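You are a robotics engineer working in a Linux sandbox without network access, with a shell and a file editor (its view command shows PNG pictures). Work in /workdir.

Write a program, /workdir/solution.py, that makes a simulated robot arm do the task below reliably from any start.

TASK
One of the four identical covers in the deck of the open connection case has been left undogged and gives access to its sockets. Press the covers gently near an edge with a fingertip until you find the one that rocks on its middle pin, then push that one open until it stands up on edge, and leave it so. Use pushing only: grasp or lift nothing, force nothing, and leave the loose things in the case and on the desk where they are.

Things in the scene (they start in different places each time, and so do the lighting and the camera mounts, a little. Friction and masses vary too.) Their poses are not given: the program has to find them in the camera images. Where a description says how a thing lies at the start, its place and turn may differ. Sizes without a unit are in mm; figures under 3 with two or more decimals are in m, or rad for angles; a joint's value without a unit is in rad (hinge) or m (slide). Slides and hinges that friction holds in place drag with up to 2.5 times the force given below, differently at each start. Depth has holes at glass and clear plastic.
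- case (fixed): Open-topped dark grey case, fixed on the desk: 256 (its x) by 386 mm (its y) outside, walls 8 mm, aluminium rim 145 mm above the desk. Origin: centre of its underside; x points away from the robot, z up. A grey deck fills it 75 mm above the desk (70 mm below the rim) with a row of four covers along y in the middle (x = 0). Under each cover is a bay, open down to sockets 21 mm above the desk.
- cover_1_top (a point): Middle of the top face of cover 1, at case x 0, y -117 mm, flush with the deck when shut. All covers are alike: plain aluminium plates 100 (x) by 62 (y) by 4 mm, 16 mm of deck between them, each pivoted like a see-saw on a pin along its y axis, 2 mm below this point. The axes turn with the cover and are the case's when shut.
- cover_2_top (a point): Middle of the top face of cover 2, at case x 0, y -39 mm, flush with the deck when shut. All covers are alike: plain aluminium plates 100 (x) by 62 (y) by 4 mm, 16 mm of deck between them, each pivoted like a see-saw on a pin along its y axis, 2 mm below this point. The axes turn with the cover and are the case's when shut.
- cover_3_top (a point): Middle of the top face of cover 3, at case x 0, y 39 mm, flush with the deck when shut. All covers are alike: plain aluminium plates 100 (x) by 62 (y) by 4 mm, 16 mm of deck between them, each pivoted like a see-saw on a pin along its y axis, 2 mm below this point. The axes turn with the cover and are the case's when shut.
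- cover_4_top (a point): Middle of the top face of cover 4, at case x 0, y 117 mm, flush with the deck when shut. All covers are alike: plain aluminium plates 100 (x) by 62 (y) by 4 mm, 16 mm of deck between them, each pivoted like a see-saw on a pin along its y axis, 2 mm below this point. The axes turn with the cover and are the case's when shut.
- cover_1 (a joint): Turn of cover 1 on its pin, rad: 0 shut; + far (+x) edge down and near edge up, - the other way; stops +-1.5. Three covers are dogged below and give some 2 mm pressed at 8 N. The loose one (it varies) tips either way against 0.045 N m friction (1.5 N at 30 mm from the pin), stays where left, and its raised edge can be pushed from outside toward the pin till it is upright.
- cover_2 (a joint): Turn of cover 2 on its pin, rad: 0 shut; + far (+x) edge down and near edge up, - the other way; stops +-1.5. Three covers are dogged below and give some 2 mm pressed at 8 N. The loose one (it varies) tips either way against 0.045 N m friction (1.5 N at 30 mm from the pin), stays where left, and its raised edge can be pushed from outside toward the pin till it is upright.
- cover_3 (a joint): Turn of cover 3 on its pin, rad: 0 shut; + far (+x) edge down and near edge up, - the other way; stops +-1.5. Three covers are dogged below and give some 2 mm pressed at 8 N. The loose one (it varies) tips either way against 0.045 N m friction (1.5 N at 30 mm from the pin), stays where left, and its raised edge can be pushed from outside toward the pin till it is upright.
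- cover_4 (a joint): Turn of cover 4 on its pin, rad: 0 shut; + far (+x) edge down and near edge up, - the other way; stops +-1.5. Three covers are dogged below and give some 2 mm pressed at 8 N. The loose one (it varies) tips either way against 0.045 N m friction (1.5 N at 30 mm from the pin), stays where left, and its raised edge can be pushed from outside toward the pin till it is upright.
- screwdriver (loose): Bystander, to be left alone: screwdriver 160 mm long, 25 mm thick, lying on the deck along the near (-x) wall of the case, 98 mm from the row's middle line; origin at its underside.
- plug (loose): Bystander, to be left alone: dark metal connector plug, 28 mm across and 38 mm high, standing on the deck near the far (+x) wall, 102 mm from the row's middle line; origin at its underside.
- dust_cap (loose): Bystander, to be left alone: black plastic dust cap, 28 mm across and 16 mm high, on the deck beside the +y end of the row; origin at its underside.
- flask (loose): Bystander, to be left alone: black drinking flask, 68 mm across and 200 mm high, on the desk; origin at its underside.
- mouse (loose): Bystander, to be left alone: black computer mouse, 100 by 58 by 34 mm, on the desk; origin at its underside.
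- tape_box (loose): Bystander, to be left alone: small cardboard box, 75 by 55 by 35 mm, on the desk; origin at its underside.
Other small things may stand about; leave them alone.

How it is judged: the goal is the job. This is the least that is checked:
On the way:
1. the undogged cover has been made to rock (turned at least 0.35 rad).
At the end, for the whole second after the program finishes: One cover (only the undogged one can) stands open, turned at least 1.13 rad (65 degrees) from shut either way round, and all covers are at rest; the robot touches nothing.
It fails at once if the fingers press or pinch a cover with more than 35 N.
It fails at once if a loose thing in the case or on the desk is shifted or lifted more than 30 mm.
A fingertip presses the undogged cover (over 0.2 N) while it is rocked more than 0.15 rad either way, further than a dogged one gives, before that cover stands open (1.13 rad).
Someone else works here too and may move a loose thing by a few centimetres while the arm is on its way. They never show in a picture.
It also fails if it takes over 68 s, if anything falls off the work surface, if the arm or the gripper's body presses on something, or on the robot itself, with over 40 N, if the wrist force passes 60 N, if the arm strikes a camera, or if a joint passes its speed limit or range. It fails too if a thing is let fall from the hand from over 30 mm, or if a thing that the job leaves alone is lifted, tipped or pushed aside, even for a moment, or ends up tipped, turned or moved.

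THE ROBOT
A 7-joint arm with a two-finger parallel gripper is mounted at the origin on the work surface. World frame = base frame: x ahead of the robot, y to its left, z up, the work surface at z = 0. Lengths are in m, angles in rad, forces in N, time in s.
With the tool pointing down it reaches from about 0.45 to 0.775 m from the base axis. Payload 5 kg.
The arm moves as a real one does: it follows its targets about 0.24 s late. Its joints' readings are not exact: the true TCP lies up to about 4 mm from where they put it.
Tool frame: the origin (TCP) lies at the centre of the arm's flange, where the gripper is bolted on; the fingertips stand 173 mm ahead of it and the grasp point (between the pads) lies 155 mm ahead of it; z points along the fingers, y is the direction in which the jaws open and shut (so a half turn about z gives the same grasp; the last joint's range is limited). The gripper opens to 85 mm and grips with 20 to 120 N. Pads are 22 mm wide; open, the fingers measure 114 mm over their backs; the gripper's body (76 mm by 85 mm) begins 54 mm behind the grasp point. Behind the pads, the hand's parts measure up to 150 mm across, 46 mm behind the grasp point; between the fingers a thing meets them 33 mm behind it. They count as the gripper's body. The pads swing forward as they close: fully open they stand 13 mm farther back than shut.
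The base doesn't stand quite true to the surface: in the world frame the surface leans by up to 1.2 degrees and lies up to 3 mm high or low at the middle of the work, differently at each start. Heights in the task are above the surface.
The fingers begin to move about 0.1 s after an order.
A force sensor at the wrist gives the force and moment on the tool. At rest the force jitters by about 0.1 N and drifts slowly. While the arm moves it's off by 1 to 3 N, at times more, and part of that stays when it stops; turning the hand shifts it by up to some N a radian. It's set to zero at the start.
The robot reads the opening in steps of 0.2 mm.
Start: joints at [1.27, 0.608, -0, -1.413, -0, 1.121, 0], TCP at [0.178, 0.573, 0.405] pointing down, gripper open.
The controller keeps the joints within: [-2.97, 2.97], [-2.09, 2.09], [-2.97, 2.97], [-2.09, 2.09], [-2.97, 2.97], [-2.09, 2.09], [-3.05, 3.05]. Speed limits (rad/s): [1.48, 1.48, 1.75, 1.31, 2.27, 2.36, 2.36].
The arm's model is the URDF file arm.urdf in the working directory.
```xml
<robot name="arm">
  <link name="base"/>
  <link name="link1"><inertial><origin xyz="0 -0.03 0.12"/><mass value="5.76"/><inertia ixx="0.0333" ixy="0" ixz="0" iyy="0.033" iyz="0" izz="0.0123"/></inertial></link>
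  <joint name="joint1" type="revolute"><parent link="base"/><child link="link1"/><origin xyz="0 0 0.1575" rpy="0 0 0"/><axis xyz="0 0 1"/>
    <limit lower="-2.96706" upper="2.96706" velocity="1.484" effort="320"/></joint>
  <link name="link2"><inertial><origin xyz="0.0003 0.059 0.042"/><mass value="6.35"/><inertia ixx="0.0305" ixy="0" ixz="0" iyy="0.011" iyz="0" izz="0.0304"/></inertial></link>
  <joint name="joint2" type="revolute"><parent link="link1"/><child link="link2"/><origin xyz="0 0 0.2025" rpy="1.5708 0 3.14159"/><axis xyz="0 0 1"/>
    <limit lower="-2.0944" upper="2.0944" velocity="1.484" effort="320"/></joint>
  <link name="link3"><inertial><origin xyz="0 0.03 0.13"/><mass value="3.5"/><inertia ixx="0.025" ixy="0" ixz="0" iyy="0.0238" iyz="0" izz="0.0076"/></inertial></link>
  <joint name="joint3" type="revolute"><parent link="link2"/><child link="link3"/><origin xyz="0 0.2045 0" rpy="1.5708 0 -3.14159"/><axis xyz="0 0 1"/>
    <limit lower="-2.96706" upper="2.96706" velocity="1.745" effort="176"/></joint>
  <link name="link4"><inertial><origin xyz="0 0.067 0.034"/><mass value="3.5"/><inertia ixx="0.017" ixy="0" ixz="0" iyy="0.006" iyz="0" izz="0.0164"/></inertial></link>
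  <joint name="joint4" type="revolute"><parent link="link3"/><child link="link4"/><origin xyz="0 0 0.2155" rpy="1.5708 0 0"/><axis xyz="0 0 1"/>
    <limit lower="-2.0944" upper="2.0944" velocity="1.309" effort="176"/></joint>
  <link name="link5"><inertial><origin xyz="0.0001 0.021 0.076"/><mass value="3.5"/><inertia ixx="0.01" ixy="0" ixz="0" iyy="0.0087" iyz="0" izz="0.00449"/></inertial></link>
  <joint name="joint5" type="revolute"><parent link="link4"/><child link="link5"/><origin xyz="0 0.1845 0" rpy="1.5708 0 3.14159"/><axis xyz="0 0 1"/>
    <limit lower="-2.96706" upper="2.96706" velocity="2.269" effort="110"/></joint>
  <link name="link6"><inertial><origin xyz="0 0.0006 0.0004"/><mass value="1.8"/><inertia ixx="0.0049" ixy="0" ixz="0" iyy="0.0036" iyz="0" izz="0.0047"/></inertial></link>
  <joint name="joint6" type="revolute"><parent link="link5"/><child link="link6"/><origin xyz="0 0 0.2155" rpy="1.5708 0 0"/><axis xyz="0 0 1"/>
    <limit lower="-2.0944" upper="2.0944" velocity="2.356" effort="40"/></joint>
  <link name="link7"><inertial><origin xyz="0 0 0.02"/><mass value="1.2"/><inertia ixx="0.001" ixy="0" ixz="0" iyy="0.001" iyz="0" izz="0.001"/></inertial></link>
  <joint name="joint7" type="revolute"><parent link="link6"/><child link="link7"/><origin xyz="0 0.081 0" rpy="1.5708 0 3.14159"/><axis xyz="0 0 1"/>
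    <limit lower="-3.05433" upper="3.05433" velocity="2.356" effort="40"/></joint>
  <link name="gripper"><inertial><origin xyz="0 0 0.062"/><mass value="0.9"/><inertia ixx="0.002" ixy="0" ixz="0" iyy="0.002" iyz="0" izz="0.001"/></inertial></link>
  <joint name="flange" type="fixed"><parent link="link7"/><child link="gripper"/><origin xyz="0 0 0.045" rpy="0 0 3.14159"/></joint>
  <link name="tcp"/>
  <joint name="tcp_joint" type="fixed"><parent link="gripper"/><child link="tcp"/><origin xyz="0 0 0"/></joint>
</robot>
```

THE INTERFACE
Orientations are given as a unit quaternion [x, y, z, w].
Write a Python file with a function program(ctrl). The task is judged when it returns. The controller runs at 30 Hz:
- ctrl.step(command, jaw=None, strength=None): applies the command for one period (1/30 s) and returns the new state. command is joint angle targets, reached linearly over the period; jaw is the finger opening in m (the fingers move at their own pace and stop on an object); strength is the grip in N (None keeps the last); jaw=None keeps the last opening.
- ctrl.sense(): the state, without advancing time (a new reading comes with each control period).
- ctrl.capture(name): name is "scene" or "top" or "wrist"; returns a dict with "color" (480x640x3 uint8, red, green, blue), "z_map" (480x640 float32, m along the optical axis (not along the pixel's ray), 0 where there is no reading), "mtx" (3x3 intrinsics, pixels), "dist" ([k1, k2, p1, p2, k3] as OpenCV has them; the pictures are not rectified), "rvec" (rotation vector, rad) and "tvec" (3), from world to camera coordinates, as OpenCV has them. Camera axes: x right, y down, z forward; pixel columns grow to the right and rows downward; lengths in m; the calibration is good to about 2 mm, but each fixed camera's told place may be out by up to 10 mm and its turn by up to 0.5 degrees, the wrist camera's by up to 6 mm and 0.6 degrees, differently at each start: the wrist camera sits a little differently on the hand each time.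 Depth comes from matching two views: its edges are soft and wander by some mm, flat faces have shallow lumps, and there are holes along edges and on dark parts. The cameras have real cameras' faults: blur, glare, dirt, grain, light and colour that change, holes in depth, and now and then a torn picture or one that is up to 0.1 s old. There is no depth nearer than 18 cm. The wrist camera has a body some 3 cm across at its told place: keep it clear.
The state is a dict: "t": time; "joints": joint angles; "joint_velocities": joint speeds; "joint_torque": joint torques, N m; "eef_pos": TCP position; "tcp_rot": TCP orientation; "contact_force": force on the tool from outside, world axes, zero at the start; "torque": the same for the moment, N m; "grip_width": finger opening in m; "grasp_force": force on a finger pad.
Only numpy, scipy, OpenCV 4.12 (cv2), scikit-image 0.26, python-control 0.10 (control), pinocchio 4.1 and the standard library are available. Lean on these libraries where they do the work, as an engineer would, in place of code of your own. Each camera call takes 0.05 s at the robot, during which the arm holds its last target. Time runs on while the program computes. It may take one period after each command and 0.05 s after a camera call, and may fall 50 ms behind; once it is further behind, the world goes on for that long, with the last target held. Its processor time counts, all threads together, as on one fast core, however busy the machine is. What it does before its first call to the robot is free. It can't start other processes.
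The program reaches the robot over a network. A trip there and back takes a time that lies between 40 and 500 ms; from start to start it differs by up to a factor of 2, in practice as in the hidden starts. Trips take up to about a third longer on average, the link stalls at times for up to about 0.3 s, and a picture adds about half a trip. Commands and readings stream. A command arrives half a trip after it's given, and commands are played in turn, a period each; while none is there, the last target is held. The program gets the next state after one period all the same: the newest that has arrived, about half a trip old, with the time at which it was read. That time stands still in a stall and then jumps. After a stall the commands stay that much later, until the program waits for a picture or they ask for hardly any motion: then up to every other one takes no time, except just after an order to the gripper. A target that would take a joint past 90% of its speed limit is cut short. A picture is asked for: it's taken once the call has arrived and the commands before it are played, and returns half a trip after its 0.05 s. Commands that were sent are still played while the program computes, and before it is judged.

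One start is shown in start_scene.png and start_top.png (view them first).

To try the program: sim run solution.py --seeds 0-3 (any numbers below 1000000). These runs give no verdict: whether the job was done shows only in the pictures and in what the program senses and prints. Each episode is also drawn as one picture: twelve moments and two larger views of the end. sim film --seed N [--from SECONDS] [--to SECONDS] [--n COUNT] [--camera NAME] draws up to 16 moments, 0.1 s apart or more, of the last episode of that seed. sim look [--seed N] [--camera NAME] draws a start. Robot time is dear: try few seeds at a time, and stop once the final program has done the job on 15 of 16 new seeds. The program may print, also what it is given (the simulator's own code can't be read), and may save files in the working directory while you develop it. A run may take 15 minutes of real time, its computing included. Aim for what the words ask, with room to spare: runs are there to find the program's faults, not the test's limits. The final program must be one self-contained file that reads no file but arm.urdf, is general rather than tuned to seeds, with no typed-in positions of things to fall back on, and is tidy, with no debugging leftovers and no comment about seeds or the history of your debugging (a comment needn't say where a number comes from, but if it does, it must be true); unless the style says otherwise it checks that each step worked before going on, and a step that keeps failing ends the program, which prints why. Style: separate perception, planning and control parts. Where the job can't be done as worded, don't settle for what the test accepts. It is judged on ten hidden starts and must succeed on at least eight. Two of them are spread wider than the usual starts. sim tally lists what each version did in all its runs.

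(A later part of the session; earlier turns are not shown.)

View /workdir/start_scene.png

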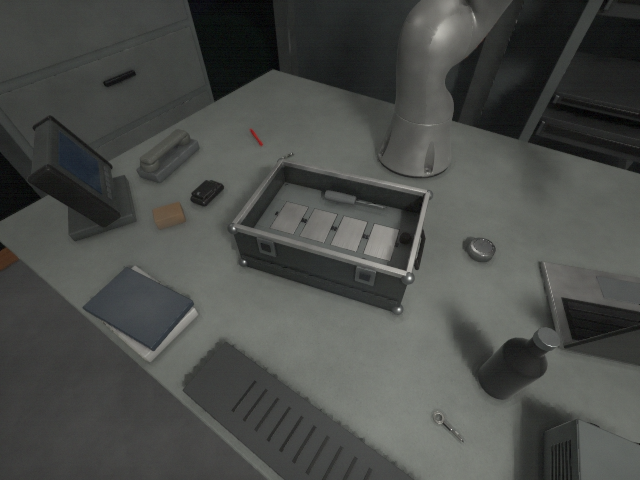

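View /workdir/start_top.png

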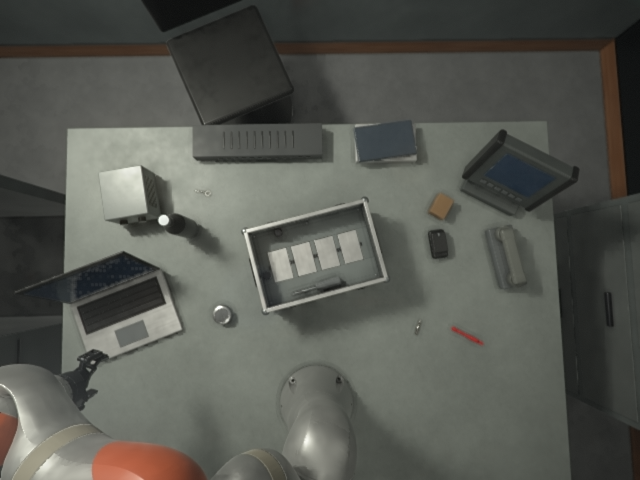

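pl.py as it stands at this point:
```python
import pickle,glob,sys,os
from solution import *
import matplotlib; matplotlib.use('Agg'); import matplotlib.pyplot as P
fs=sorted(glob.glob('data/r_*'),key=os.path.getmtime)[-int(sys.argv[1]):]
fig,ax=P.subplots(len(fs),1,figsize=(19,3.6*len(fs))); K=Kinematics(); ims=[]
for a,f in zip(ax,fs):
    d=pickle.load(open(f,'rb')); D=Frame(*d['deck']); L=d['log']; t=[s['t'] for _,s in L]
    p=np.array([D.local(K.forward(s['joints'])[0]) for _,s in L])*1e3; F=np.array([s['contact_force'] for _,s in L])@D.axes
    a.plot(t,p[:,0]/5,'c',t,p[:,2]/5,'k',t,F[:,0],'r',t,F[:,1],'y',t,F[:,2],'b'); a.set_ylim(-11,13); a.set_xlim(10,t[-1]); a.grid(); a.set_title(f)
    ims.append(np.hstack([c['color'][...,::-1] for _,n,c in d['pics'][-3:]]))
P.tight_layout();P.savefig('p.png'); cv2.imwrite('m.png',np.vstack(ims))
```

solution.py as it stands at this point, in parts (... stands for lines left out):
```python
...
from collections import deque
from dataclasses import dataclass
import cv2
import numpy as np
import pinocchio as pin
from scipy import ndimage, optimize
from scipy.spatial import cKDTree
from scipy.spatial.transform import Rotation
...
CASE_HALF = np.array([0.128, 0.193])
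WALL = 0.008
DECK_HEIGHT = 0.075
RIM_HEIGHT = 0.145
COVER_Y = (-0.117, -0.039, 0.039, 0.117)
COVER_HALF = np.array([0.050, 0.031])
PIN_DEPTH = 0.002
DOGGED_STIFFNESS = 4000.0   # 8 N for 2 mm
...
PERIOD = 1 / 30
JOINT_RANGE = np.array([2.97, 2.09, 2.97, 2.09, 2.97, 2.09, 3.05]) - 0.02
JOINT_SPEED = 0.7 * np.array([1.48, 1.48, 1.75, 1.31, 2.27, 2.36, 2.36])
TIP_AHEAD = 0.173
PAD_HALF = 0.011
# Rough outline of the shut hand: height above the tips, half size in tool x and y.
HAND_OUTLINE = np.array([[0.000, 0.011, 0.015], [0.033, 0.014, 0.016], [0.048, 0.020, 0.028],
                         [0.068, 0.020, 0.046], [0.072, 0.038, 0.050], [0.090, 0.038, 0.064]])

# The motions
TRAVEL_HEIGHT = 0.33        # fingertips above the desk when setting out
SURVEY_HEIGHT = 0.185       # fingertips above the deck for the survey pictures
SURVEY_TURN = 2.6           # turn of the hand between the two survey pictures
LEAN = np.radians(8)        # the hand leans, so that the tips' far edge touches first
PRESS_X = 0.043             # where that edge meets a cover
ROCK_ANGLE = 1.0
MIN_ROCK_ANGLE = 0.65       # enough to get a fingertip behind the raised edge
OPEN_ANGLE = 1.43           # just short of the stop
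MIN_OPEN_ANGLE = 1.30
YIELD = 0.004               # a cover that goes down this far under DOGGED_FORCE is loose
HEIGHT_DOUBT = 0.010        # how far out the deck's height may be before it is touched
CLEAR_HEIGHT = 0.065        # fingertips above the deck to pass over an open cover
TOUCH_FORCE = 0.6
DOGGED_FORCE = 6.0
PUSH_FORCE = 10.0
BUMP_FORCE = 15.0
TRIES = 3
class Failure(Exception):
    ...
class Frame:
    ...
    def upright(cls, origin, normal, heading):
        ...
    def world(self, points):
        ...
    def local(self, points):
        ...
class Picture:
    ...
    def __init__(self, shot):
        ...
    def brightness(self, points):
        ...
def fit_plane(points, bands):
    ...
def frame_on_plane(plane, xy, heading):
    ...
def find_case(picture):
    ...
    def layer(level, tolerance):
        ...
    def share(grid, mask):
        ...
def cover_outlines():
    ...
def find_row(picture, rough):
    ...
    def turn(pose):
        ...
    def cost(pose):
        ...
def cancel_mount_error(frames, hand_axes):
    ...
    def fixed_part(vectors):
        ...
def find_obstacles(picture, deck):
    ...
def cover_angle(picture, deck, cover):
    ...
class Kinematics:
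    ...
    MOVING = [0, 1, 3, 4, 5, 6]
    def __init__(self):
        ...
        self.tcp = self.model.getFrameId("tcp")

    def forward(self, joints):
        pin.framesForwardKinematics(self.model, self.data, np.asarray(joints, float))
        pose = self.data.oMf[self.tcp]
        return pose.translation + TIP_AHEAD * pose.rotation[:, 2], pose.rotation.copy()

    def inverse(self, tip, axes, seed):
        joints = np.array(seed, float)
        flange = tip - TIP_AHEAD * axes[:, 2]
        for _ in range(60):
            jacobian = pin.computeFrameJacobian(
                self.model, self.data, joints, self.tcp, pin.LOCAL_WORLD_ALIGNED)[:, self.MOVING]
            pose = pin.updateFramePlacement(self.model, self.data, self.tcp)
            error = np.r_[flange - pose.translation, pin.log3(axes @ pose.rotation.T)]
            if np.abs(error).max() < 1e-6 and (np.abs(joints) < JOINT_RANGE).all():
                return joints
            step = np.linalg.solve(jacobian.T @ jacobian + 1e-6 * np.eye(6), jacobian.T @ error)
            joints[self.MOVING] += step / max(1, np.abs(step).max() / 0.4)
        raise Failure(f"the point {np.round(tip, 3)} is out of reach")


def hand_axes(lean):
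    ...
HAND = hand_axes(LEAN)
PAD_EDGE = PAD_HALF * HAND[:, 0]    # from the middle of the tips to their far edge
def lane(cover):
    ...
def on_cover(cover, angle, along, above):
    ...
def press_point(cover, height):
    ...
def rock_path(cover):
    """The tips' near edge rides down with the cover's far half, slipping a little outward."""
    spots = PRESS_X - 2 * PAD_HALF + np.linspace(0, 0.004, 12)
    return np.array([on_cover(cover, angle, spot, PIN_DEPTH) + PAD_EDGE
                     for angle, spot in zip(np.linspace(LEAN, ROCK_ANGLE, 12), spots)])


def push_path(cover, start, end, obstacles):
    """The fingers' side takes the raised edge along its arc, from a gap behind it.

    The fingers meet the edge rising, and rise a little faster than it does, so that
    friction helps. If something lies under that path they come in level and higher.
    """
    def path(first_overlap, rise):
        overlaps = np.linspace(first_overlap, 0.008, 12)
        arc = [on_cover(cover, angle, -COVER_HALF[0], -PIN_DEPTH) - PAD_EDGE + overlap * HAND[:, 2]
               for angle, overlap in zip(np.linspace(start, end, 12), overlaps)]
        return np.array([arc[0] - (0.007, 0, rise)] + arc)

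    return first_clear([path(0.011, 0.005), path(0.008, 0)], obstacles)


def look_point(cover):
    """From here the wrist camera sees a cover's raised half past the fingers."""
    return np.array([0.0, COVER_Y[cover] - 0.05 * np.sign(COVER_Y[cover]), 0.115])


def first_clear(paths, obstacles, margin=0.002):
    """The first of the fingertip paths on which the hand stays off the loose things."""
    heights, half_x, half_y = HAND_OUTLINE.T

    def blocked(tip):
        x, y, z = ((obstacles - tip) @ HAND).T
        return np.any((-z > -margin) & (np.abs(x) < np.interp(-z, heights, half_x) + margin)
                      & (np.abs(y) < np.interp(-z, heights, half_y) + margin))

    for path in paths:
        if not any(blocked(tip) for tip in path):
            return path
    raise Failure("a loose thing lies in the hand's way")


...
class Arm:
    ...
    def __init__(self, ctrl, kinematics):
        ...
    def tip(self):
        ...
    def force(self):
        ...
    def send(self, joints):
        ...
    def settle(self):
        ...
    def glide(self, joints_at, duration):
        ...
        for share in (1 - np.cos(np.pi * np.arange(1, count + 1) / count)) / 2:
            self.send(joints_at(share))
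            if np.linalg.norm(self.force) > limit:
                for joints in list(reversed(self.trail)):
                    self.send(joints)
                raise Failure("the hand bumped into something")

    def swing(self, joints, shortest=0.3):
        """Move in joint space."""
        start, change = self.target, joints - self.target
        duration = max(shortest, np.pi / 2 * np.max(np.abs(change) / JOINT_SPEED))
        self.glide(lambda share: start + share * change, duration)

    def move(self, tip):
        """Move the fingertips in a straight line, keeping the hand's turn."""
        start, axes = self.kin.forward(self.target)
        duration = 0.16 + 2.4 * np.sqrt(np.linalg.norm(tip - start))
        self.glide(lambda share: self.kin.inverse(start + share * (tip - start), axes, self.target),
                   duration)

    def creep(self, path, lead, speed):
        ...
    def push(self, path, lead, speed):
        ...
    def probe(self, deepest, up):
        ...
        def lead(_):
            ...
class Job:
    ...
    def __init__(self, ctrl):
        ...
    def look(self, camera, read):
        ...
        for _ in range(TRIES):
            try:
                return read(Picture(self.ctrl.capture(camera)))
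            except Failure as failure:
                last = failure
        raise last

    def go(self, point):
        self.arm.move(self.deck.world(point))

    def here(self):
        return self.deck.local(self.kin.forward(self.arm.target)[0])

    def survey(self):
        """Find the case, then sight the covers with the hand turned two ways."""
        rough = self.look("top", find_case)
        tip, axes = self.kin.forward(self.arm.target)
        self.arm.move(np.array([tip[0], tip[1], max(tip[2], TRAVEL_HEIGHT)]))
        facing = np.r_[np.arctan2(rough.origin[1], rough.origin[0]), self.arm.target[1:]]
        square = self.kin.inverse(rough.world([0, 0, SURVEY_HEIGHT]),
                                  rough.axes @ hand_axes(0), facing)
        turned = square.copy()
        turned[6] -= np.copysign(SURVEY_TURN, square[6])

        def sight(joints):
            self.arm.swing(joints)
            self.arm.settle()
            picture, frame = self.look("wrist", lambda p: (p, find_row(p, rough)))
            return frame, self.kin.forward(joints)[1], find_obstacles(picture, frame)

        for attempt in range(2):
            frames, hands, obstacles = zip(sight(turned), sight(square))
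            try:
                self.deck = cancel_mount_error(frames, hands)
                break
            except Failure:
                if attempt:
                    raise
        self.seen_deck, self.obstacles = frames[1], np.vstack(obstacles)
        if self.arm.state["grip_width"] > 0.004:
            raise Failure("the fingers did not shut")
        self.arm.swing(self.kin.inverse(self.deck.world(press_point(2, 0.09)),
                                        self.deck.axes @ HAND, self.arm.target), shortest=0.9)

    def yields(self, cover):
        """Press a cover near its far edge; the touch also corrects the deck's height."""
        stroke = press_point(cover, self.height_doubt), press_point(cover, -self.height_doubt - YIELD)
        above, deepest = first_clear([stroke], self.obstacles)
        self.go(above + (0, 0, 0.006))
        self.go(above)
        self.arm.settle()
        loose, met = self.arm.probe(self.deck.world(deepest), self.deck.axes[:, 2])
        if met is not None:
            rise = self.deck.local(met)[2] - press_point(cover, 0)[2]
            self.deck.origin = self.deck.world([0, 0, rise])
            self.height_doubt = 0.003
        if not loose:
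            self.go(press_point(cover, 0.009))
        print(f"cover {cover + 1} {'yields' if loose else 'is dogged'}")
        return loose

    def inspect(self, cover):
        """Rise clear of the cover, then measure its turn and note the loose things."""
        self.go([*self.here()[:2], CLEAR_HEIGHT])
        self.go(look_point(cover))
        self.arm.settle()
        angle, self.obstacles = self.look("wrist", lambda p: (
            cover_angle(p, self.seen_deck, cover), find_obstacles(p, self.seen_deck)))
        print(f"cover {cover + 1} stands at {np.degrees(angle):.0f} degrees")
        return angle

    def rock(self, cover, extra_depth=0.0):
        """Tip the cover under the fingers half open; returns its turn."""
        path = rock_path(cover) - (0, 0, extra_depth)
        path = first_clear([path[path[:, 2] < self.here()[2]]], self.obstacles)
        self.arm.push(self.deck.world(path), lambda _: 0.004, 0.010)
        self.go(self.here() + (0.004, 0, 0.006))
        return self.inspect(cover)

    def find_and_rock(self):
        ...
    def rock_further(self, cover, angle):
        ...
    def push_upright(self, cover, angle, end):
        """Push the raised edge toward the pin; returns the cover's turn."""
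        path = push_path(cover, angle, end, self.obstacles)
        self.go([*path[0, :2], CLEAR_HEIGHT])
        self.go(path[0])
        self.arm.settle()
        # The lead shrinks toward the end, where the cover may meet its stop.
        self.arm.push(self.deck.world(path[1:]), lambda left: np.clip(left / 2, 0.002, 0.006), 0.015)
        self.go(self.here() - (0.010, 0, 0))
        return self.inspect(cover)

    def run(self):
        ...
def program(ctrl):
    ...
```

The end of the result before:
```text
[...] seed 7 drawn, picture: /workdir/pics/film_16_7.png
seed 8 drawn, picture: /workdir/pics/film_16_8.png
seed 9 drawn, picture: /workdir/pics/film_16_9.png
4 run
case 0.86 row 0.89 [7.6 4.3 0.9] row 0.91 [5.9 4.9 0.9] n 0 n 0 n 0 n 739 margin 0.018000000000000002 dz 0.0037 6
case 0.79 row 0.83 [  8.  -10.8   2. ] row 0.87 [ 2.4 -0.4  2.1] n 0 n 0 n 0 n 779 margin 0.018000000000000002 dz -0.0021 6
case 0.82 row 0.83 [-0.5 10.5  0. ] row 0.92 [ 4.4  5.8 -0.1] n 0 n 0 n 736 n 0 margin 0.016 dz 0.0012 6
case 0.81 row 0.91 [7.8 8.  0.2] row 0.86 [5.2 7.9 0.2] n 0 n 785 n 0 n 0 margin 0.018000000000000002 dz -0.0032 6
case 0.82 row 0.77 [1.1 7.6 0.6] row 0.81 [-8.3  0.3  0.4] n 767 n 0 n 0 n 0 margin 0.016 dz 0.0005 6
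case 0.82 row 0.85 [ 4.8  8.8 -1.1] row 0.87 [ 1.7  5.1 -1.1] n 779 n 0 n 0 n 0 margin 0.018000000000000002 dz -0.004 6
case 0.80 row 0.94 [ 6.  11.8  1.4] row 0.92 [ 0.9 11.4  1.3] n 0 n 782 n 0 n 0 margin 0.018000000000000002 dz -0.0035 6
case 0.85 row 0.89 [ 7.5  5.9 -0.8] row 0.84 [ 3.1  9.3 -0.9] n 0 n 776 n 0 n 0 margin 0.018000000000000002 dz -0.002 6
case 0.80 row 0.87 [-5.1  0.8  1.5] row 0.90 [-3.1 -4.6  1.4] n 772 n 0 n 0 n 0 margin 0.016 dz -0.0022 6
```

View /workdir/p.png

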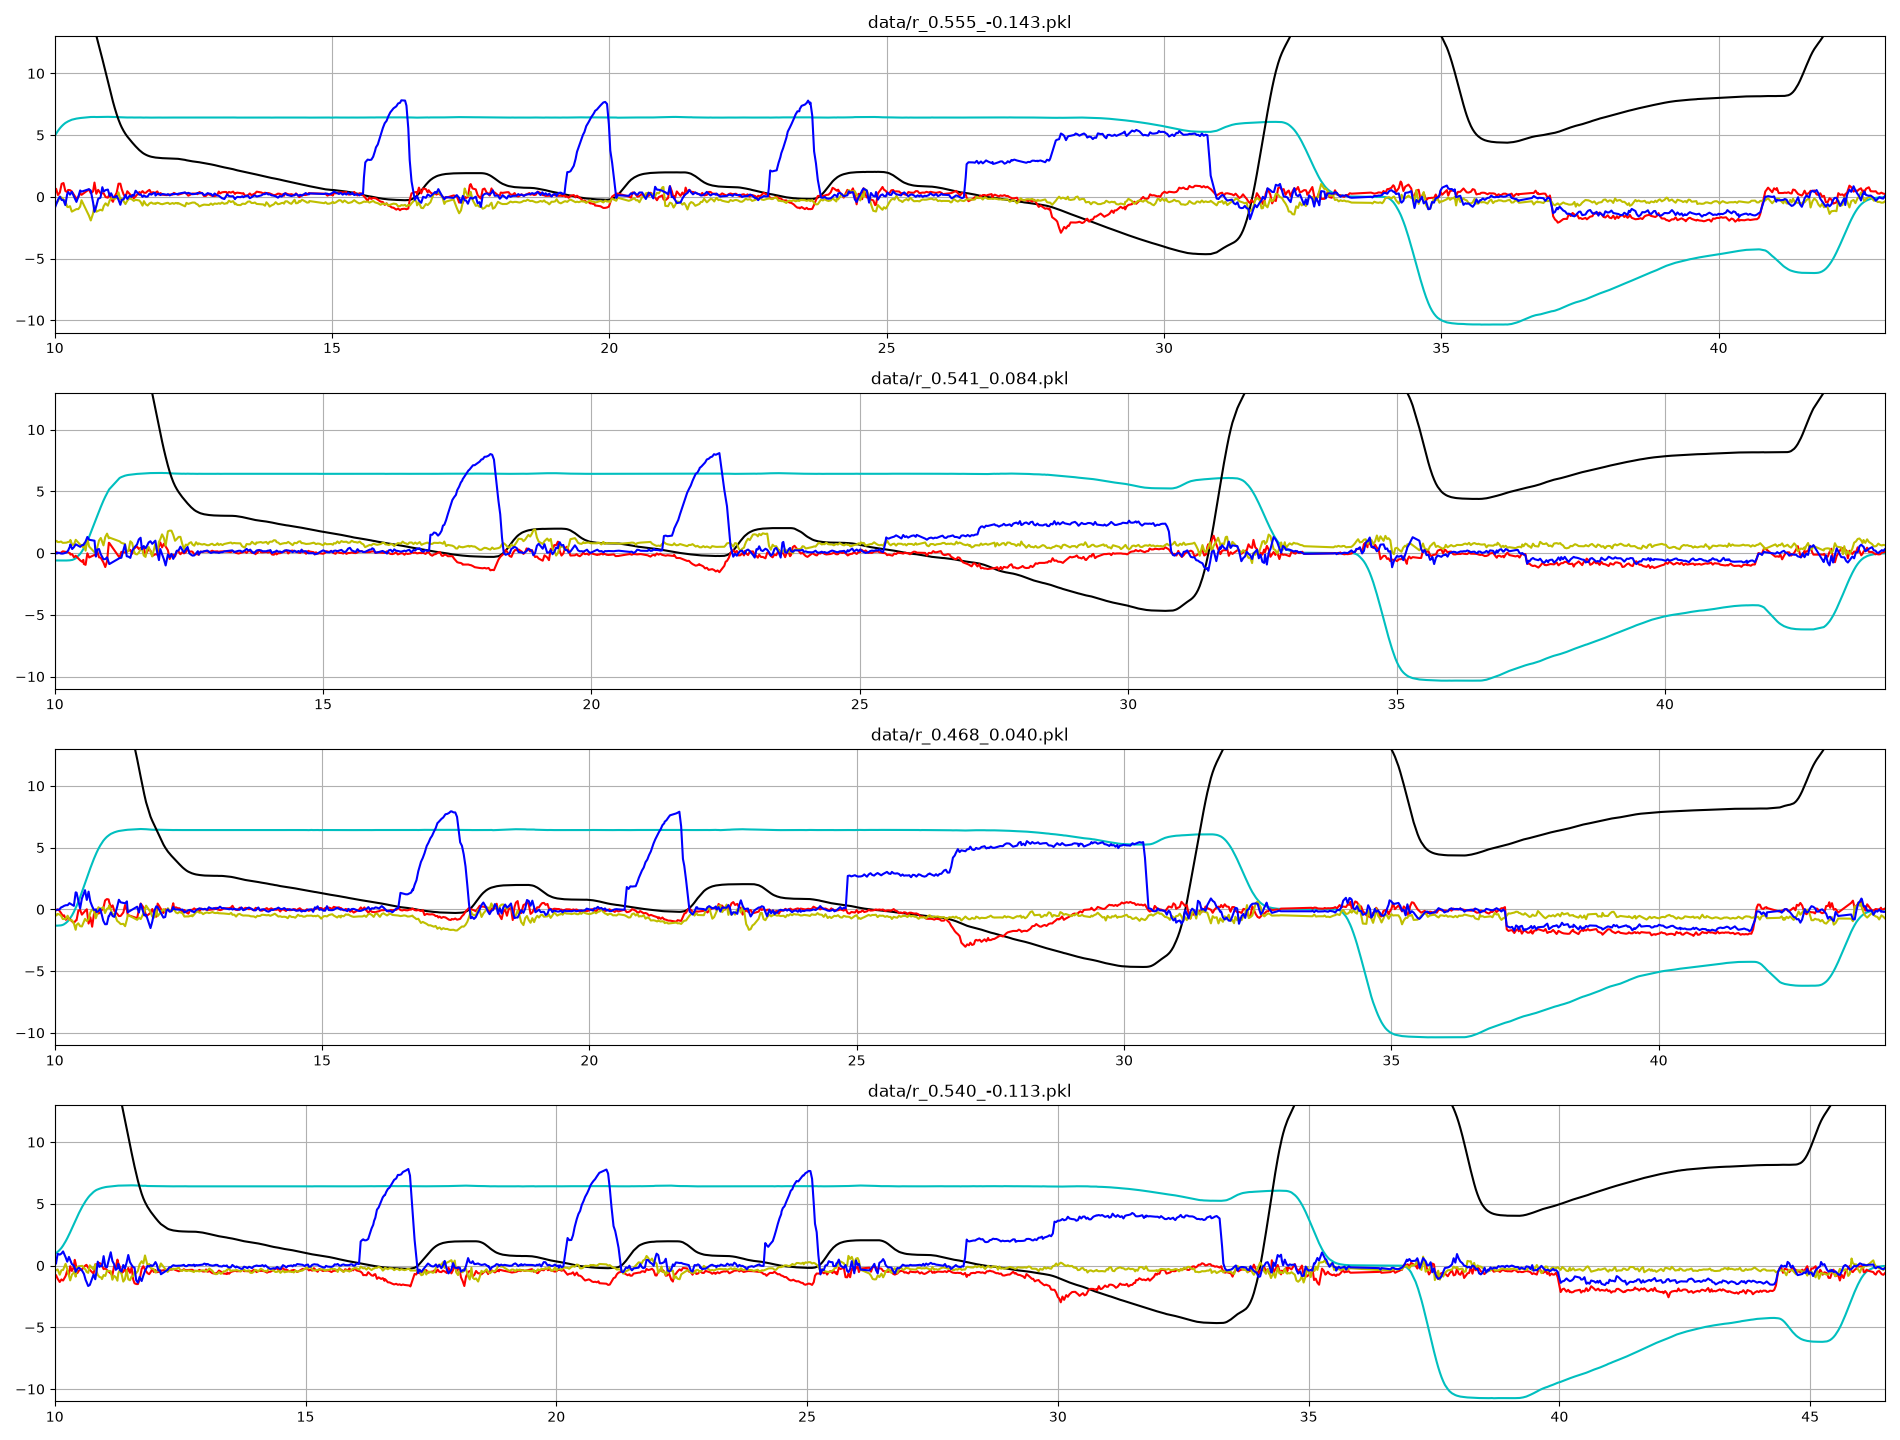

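```bash
cd /workdir; cat > reach.py <<'E'
import pickle,glob,os
from solution import *
for f in sorted(glob.glob('data/r_*'),key=os.path.getmtime):
    d=pickle.load(open(f,'rb')); o,R=d['deck']; Q=np.array([q for q,_ in d['log']])
    print(o.round(3),'yaw %.0f bearing %.0f'%(np.degrees(np.arctan2(R[1,0],R[0,0])),np.degrees(np.arctan2(o[1],o[0]))),'q4',Q[:,3].min().round(2),Q[:,3].max().round(2))
K=Kinematics(); q0=np.array([0,.6,0,-1.41,0,1.12,0])
for rel in (0,15,30,45):
    out=''
    for r in np.arange(.42,.74,.02):
        D=Frame.upright([r,0,.075],np.array([0,0,1.]),np.array([np.cos(np.radians(rel)),np.sin(np.radians(rel)),0])); n=0
        for c in range(4):
            try:
                for p in [press_point(c,.065),rock_path(c)[-1],push_path(c,.85,1.43,np.zeros((0,3)))[0],look_point(c)]: K.inverse(D.world(p),D.axes@HAND,q0)
                n+=1
            except Failure: pass
        out+=' %.2f:%d'%(r,n)
    print(rel,out)
E
python reach.py; for s in $(seq 20 43); do sim look --seed $s --camera top; done | awk '{print $2}' > l.txt; python -c "
import cv2,numpy as np
im=[cv2.imread(l.strip())[110:440,100:480] for l in open('l.txt')]
cv2.imwrite('m.png',np.vstack([np.hstack(im[i:i+6]) for i in range(0,24,6)]))"
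```

View /workdir/m.png

```text
[0.571 0.063 0.076] yaw -29 bearing 6 q4 -1.48 -1.07
[0.495 0.149 0.074] yaw 11 bearing 17 q4 -1.72 -1.28
[0.489 0.135 0.076] yaw -3 bearing 15 q4 -1.81 -1.28
[ 0.534 -0.125  0.072] yaw 3 bearing -13 q4 -1.7 -1.28
[ 0.6   -0.04   0.074] yaw 3 bearing -4 q4 -1.45 -1.11
[ 0.557 -0.141  0.076] yaw -7 bearing -14 q4 -1.52 -1.2
[0.544 0.084 0.074] yaw 13 bearing 9 q4 -1.68 -1.28
[0.471 0.039 0.077] yaw -19 bearing 5 q4 -1.99 -1.28
[ 0.54  -0.11   0.074] yaw 13 bearing -11 q4 -1.54 -1.21
0  0.42:2 0.44:4 0.46:4 0.48:4 0.50:4 0.52:4 0.54:4 0.56:4 0.58:4 0.60:4 0.62:4 0.64:4 0.66:4 0.68:4 0.70:4 0.72:4
15  0.42:2 0.44:3 0.46:4 0.48:4 0.50:4 0.52:4 0.54:4 0.56:4 0.58:4 0.60:4 0.62:4 0.64:4 0.66:4 0.68:4 0.70:4 0.72:3
30  0.42:2 0.44:2 0.46:3 0.48:4 0.50:4 0.52:4 0.54:4 0.56:4 0.58:4 0.60:4 0.62:4 0.64:4 0.66:4 0.68:4 0.70:3 0.72:3
45  0.42:2 0.44:2 0.46:3 0.48:3 0.50:4 0.52:4 0.54:4 0.56:4 0.58:4 0.60:4 0.62:4 0.64:4 0.66:4 0.68:4 0.70:3 0.72:3
```

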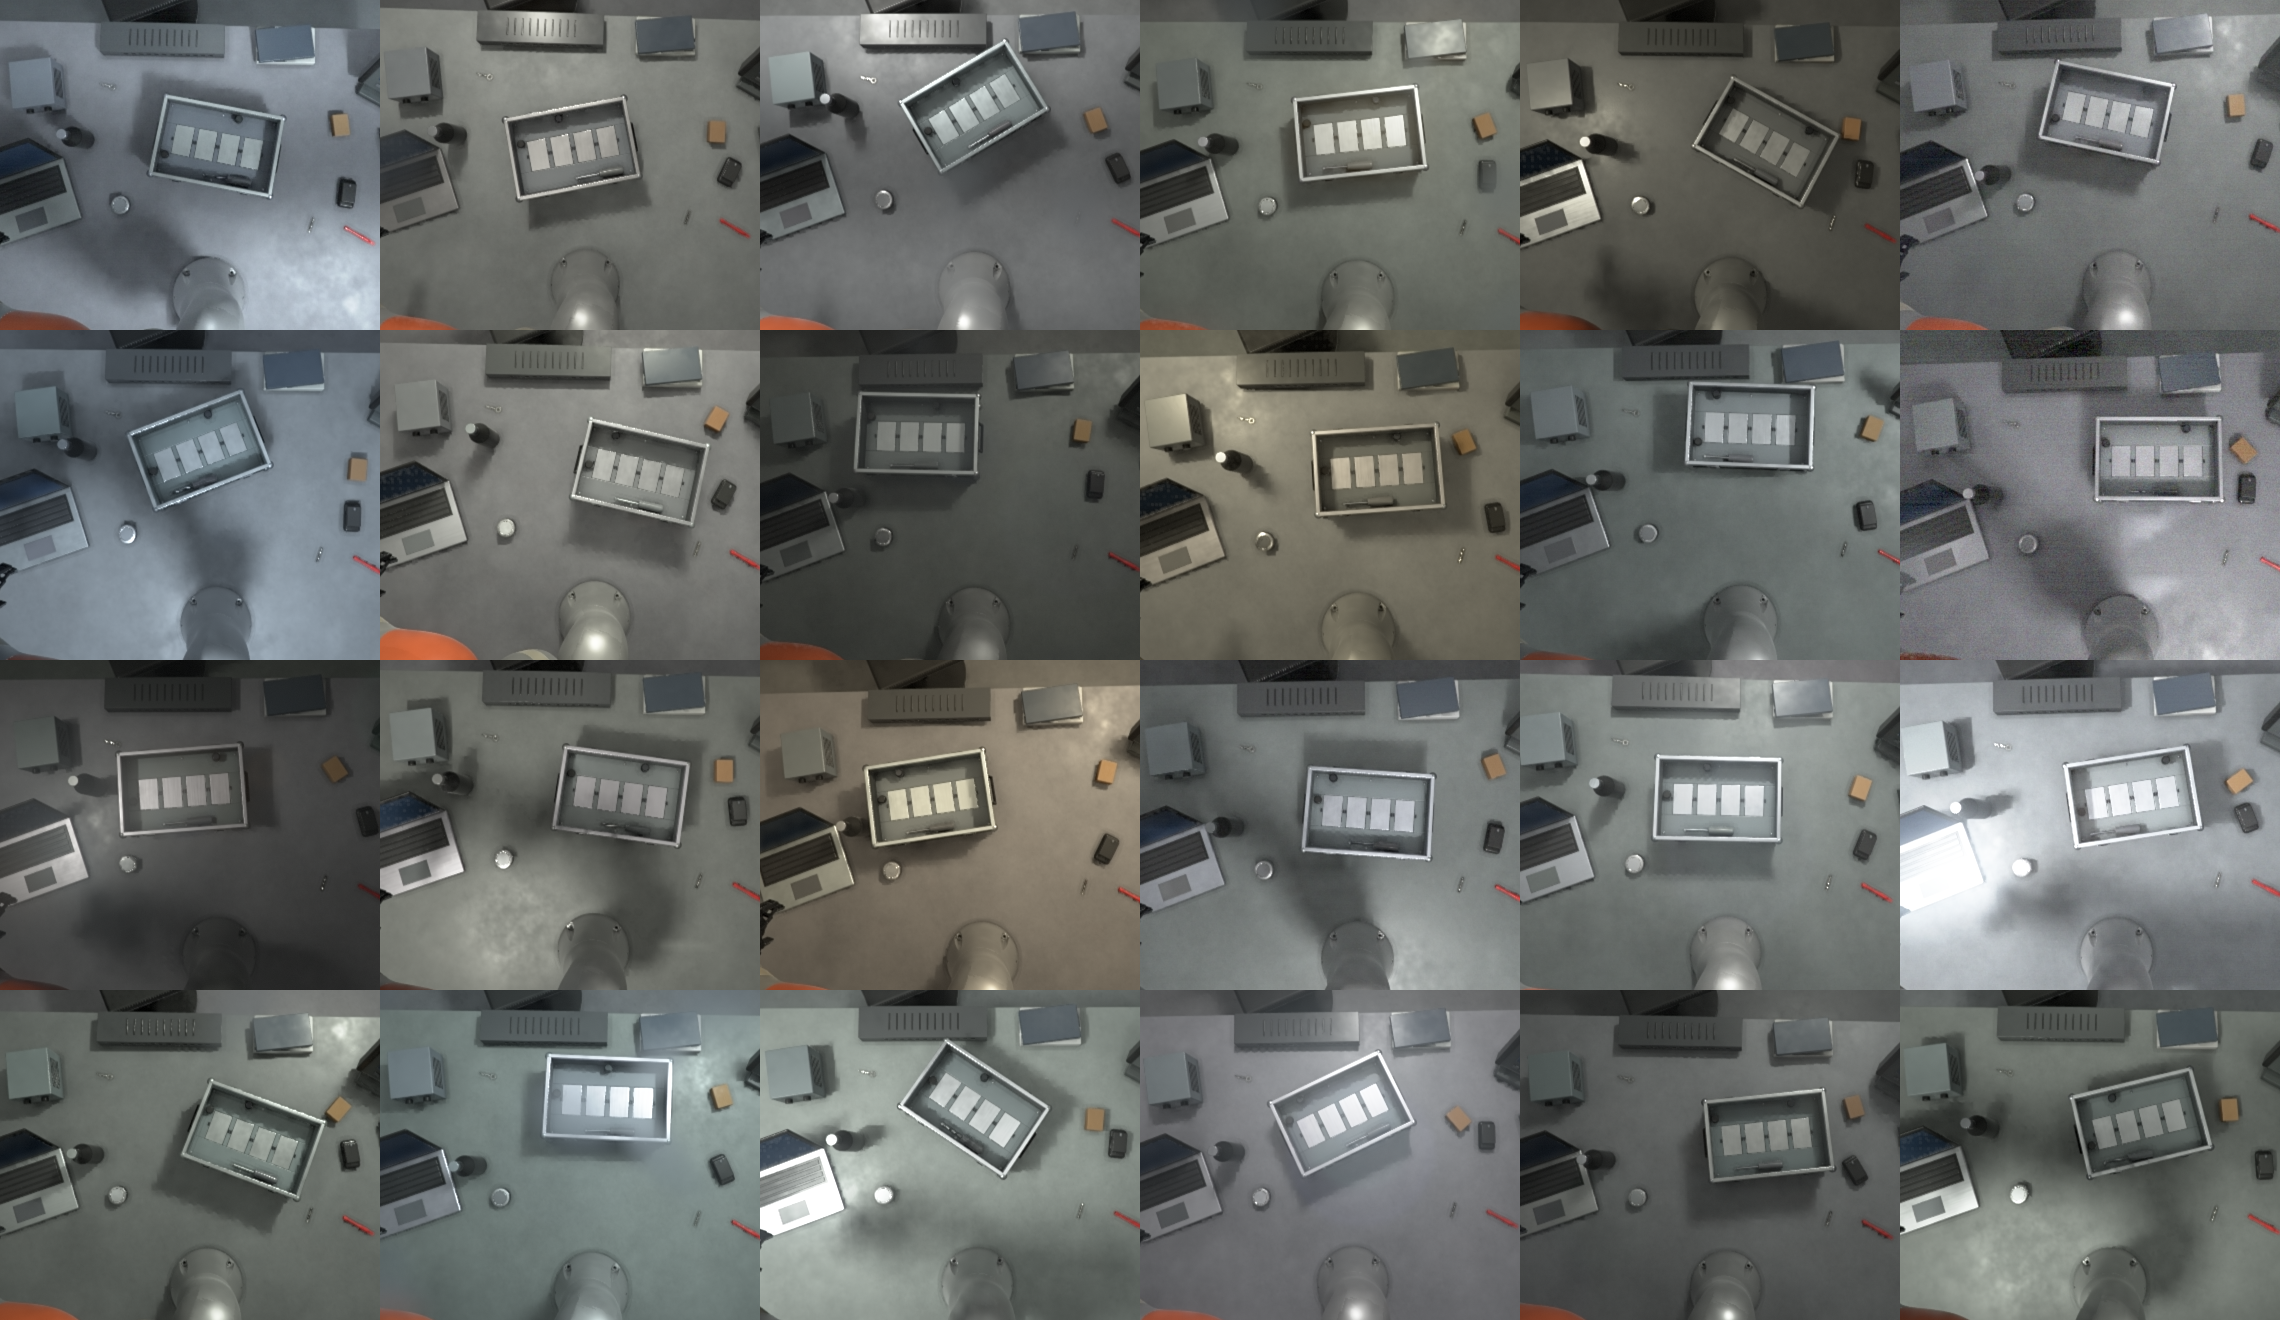

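```bash
cd /workdir; python - <<'E'
s=open('solution.py').read()
def rep(a,b):
    global s
    assert s.count(a)==1,a
    s=s.replace(a,b)
a=s.index("def push_path"); b=s.index("def look_point")
s=s[:a]+'''def push_options(cover, start, end):
    """Ways (hand axes, path) to take the raised edge along its arc with the fingers' side.

    In the first the fingers meet the edge rising, and rise a little faster than it does,
    so that friction helps. The others come in level and higher, to pass over a loose
    thing, or lean further, to reach a cover close to the base.
    """
    angles = np.linspace(start, end, 12)
    edge = np.array([on_cover(cover, angle, -COVER_HALF[0], -PIN_DEPTH) for angle in angles])
    for hand in (HAND, hand_axes(2 * LEAN)):
        for overlap, rise in ((0.011, 0.005), (0.008, 0)):
            arc = edge - PAD_HALF * hand[:, 0] + np.outer(np.linspace(overlap, 0.008, 12), hand[:, 2])
            yield hand, np.vstack([arc[0] - (0.007, 0, rise), arc])


'''+s[b:]
a=s.index("def first_clear"); b=s.index("# ----",a)
s=s[:a]+'''def hits(tip, hand, obstacles, margin=0.002):
    """Whether the hand's outline comes within the margin of an obstacle point."""
    heights, half_x, half_y = HAND_OUTLINE.T
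    x, y, z = ((obstacles - tip) @ hand).T
    return np.any((-z > -margin) & (np.abs(x) < np.interp(-z, heights, half_x) + margin)
                  & (np.abs(y) < np.interp(-z, heights, half_y) + margin))


def first_feasible(options, obstacles, deck, kinematics, joints):
    """The first of the options (hand axes, path) that is in reach and off the loose things."""
    for hand, path in options:
        try:
            for tip in path:
                kinematics.inverse(deck.world(tip), deck.axes @ hand, joints)
                if hits(tip, hand, obstacles):
                    raise Failure("a loose thing lies in the hand's way")
            return hand, path
        except Failure as failure:
            last = failure
    raise last


'''+s[b:]
rep('''    def inverse(self, tip, axes, seed):
        joints = np.array(seed, float)''','''    def inverse(self, tip, axes, guess, spare=0.0):
        """Joints for a pose, with some of each joint's range to spare."""
        joints = np.array(guess, float)''')
rep("(np.abs(joints) < JOINT_RANGE).all()","(np.abs(joints) < JOINT_RANGE - spare).all()")
rep("deck.axes @ hand, joints)","deck.axes @ hand, joints, spare=0.03)")
a=s.index("    def move(self"); b=s.index("    def creep")
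s=s[:a]+'''    def move(self, tip, axes):
        """Move the fingertips in a straight line while the hand turns to the given axes."""
        start, start_axes = self.kin.forward(self.target)
        turn = pin.log3(axes @ start_axes.T)
        self.glide(lambda share: self.kin.inverse(
            start + share * (tip - start), pin.exp3(share * turn) @ start_axes, self.target),
            max(0.16 + 2.4 * np.sqrt(np.linalg.norm(tip - start)), 5 * np.linalg.norm(turn)))

'''+s[b:]
rep("def swing(self, joints, shortest=0.3):","def swing(self, joints):")
rep("max(shortest, np.pi","max(0.3, np.pi")
rep('''    def go(self, point):
        self.arm.move(self.deck.world(point))
''','''    def choose(self, options):
        return first_feasible(options, self.obstacles, self.deck, self.kin, self.arm.target)

    def go(self, point, hand=HAND):
        self.arm.move(self.deck.world(point), self.deck.axes @ hand)
''')
rep("max(tip[2], TRAVEL_HEIGHT)]))","max(tip[2], TRAVEL_HEIGHT)]), axes)")
rep('''        self.arm.swing(self.kin.inverse(self.deck.world(press_point(2, 0.09)),
                                        self.deck.axes @ HAND, self.arm.target), shortest=0.9)
''','''        self.go(press_point(2, RIM_HEIGHT - DECK_HEIGHT))
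''')
rep('''        stroke = press_point(cover, self.height_doubt), press_point(cover, -self.height_doubt - YIELD)
        above, deepest = first_clear([stroke], self.obstacles)
''','''        above = press_point(cover, self.height_doubt)
        deepest = press_point(cover, -self.height_doubt - YIELD)
        self.choose([(HAND, [above, deepest])])
''')
rep('''        path = first_clear([path[path[:, 2] < self.here()[2]]], self.obstacles)
''','''        _, path = self.choose([(HAND, path[path[:, 2] < self.here()[2]])])
''')
rep('''    def inspect(self, cover):''','''    def inspect(self, cover, hand=HAND):''')
rep("self.go([*self.here()[:2], CLEAR_HEIGHT])","self.go([*self.here()[:2], CLEAR_HEIGHT], hand)")
rep('''        path = push_path(cover, angle, end, self.obstacles)
        self.go([*path[0, :2], CLEAR_HEIGHT])
        self.go(path[0])
''','''        hand, path = self.choose(push_options(cover, angle, end))
        self.go([*path[0, :2], CLEAR_HEIGHT], hand)
        self.go(path[0], hand)
''')
rep('''        self.go(self.here() - (0.010, 0, 0))
        return self.inspect(cover)''','''        self.go(self.here() - (0.010, 0, 0), hand)
        return self.inspect(cover, hand)''')
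rep("# fingertips above the desk when setting out","# fingertips above the desk, clear of its clutter, to set out")
open('solution.py','w').write(s)
E
cat > reach.py <<'E'
from solution import *
K=Kinematics(); q0=np.array([0,.6,0,-1.41,0,1.12,0]); O=np.zeros((0,3))
for rel in (0,15,30,45):
    out=''
    for r in np.arange(.40,.74,.02):
        D=Frame.upright([r,0,.075],np.array([0,0,1.]),np.array([np.cos(np.radians(rel)),np.sin(np.radians(rel)),0])); n=0
        for c in range(4):
            try:
                for p in [press_point(c,.065),rock_path(c)[-1],look_point(c)]: K.inverse(D.world(p),D.axes@HAND,q0)
                h,p=first_feasible(push_options(c,.85,1.43),O,D,K,q0); K.inverse(D.world([*p[0,:2],.065]),D.axes@h,q0)
                n+=1
            except Failure: pass
        out+=' %.2f:%d'%(r,n)
    print(rel,out)
E
python reach.py
# forced branches: strong lean + short first rock + short first push
(sed 's/for hand in (HAND, hand_axes(2 \* LEAN))/for hand in (hand_axes(2 * LEAN),)/' solution.py; cat <<'E'
_r=Job.rock; _p=Job.push_upright; _n=[]
def _rock(s,c,e=0.0): return _r(s,c,e if e else -0.012)
def _push(s,c,a,end):
    _n.append(1); return _p(s,c,a,1.2 if len(_n)==1 else end)
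Job.rock=_rock; Job.push_upright=_push
E
cat wrap.txt) > dev.py; sim run dev.py --seeds 4-5; python pl.py 2
```

View /workdir/p.png

```text
0  0.40:4 0.42:4 0.44:4 0.46:4 0.48:4 0.50:4 0.52:4 0.54:4 0.56:4 0.58:4 0.60:4 0.62:4 0.64:4 0.66:4 0.68:4 0.70:4 0.72:4
15  0.40:2 0.42:4 0.44:4 0.46:4 0.48:4 0.50:4 0.52:4 0.54:4 0.56:4 0.58:4 0.60:4 0.62:4 0.64:4 0.66:4 0.68:4 0.70:4 0.72:3
30  0.40:2 0.42:3 0.44:3 0.46:4 0.48:4 0.50:4 0.52:4 0.54:4 0.56:4 0.58:4 0.60:4 0.62:4 0.64:4 0.66:4 0.68:4 0.70:3 0.72:3
45  0.40:2 0.42:2 0.44:3 0.46:3 0.48:4 0.50:4 0.52:4 0.54:4 0.56:4 0.58:4 0.60:4 0.62:4 0.64:4 0.66:4 0.68:4 0.70:3 0.72:3
seed 4: ran (49.23 s, 0.63 s of it while the program computed)
  peaks (forces smoothed over 0.04 s; joint_speed as a share of its limit): {'wrist_N': 15.09, 'joint_speed': 0.68}
  printed:
    cover 4 yields
    cover 4 stands at 30 degrees
    cover 4 stands at 63 degrees
    cover 4 stands at 68 degrees
    cover 4 stands at 87 degrees
    done: cover 4 is open
    data/r_0.570_0.064.pkl
seed 5: ran (53.78 s, 0.42 s of it while the program computed)
  peaks (forces smoothed over 0.04 s; joint_speed as a share of its limit): {'wrist_N': 15.79, 'joint_speed': 0.67}
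  printed:
    cover 4 is dogged
    cover 3 yields
    cover 3 stands at 28 degrees
    cover 3 stands at 60 degrees
    cover 3 stands at 68 degrees
    cover 3 stands at 86 degrees
    done: cover 3 is open
    data/r_0.492_0.133.pkl
seed 4 drawn, picture: /workdir/pics/film_18_4.png
seed 5 drawn, picture: /workdir/pics/film_18_5.png
2 run
```

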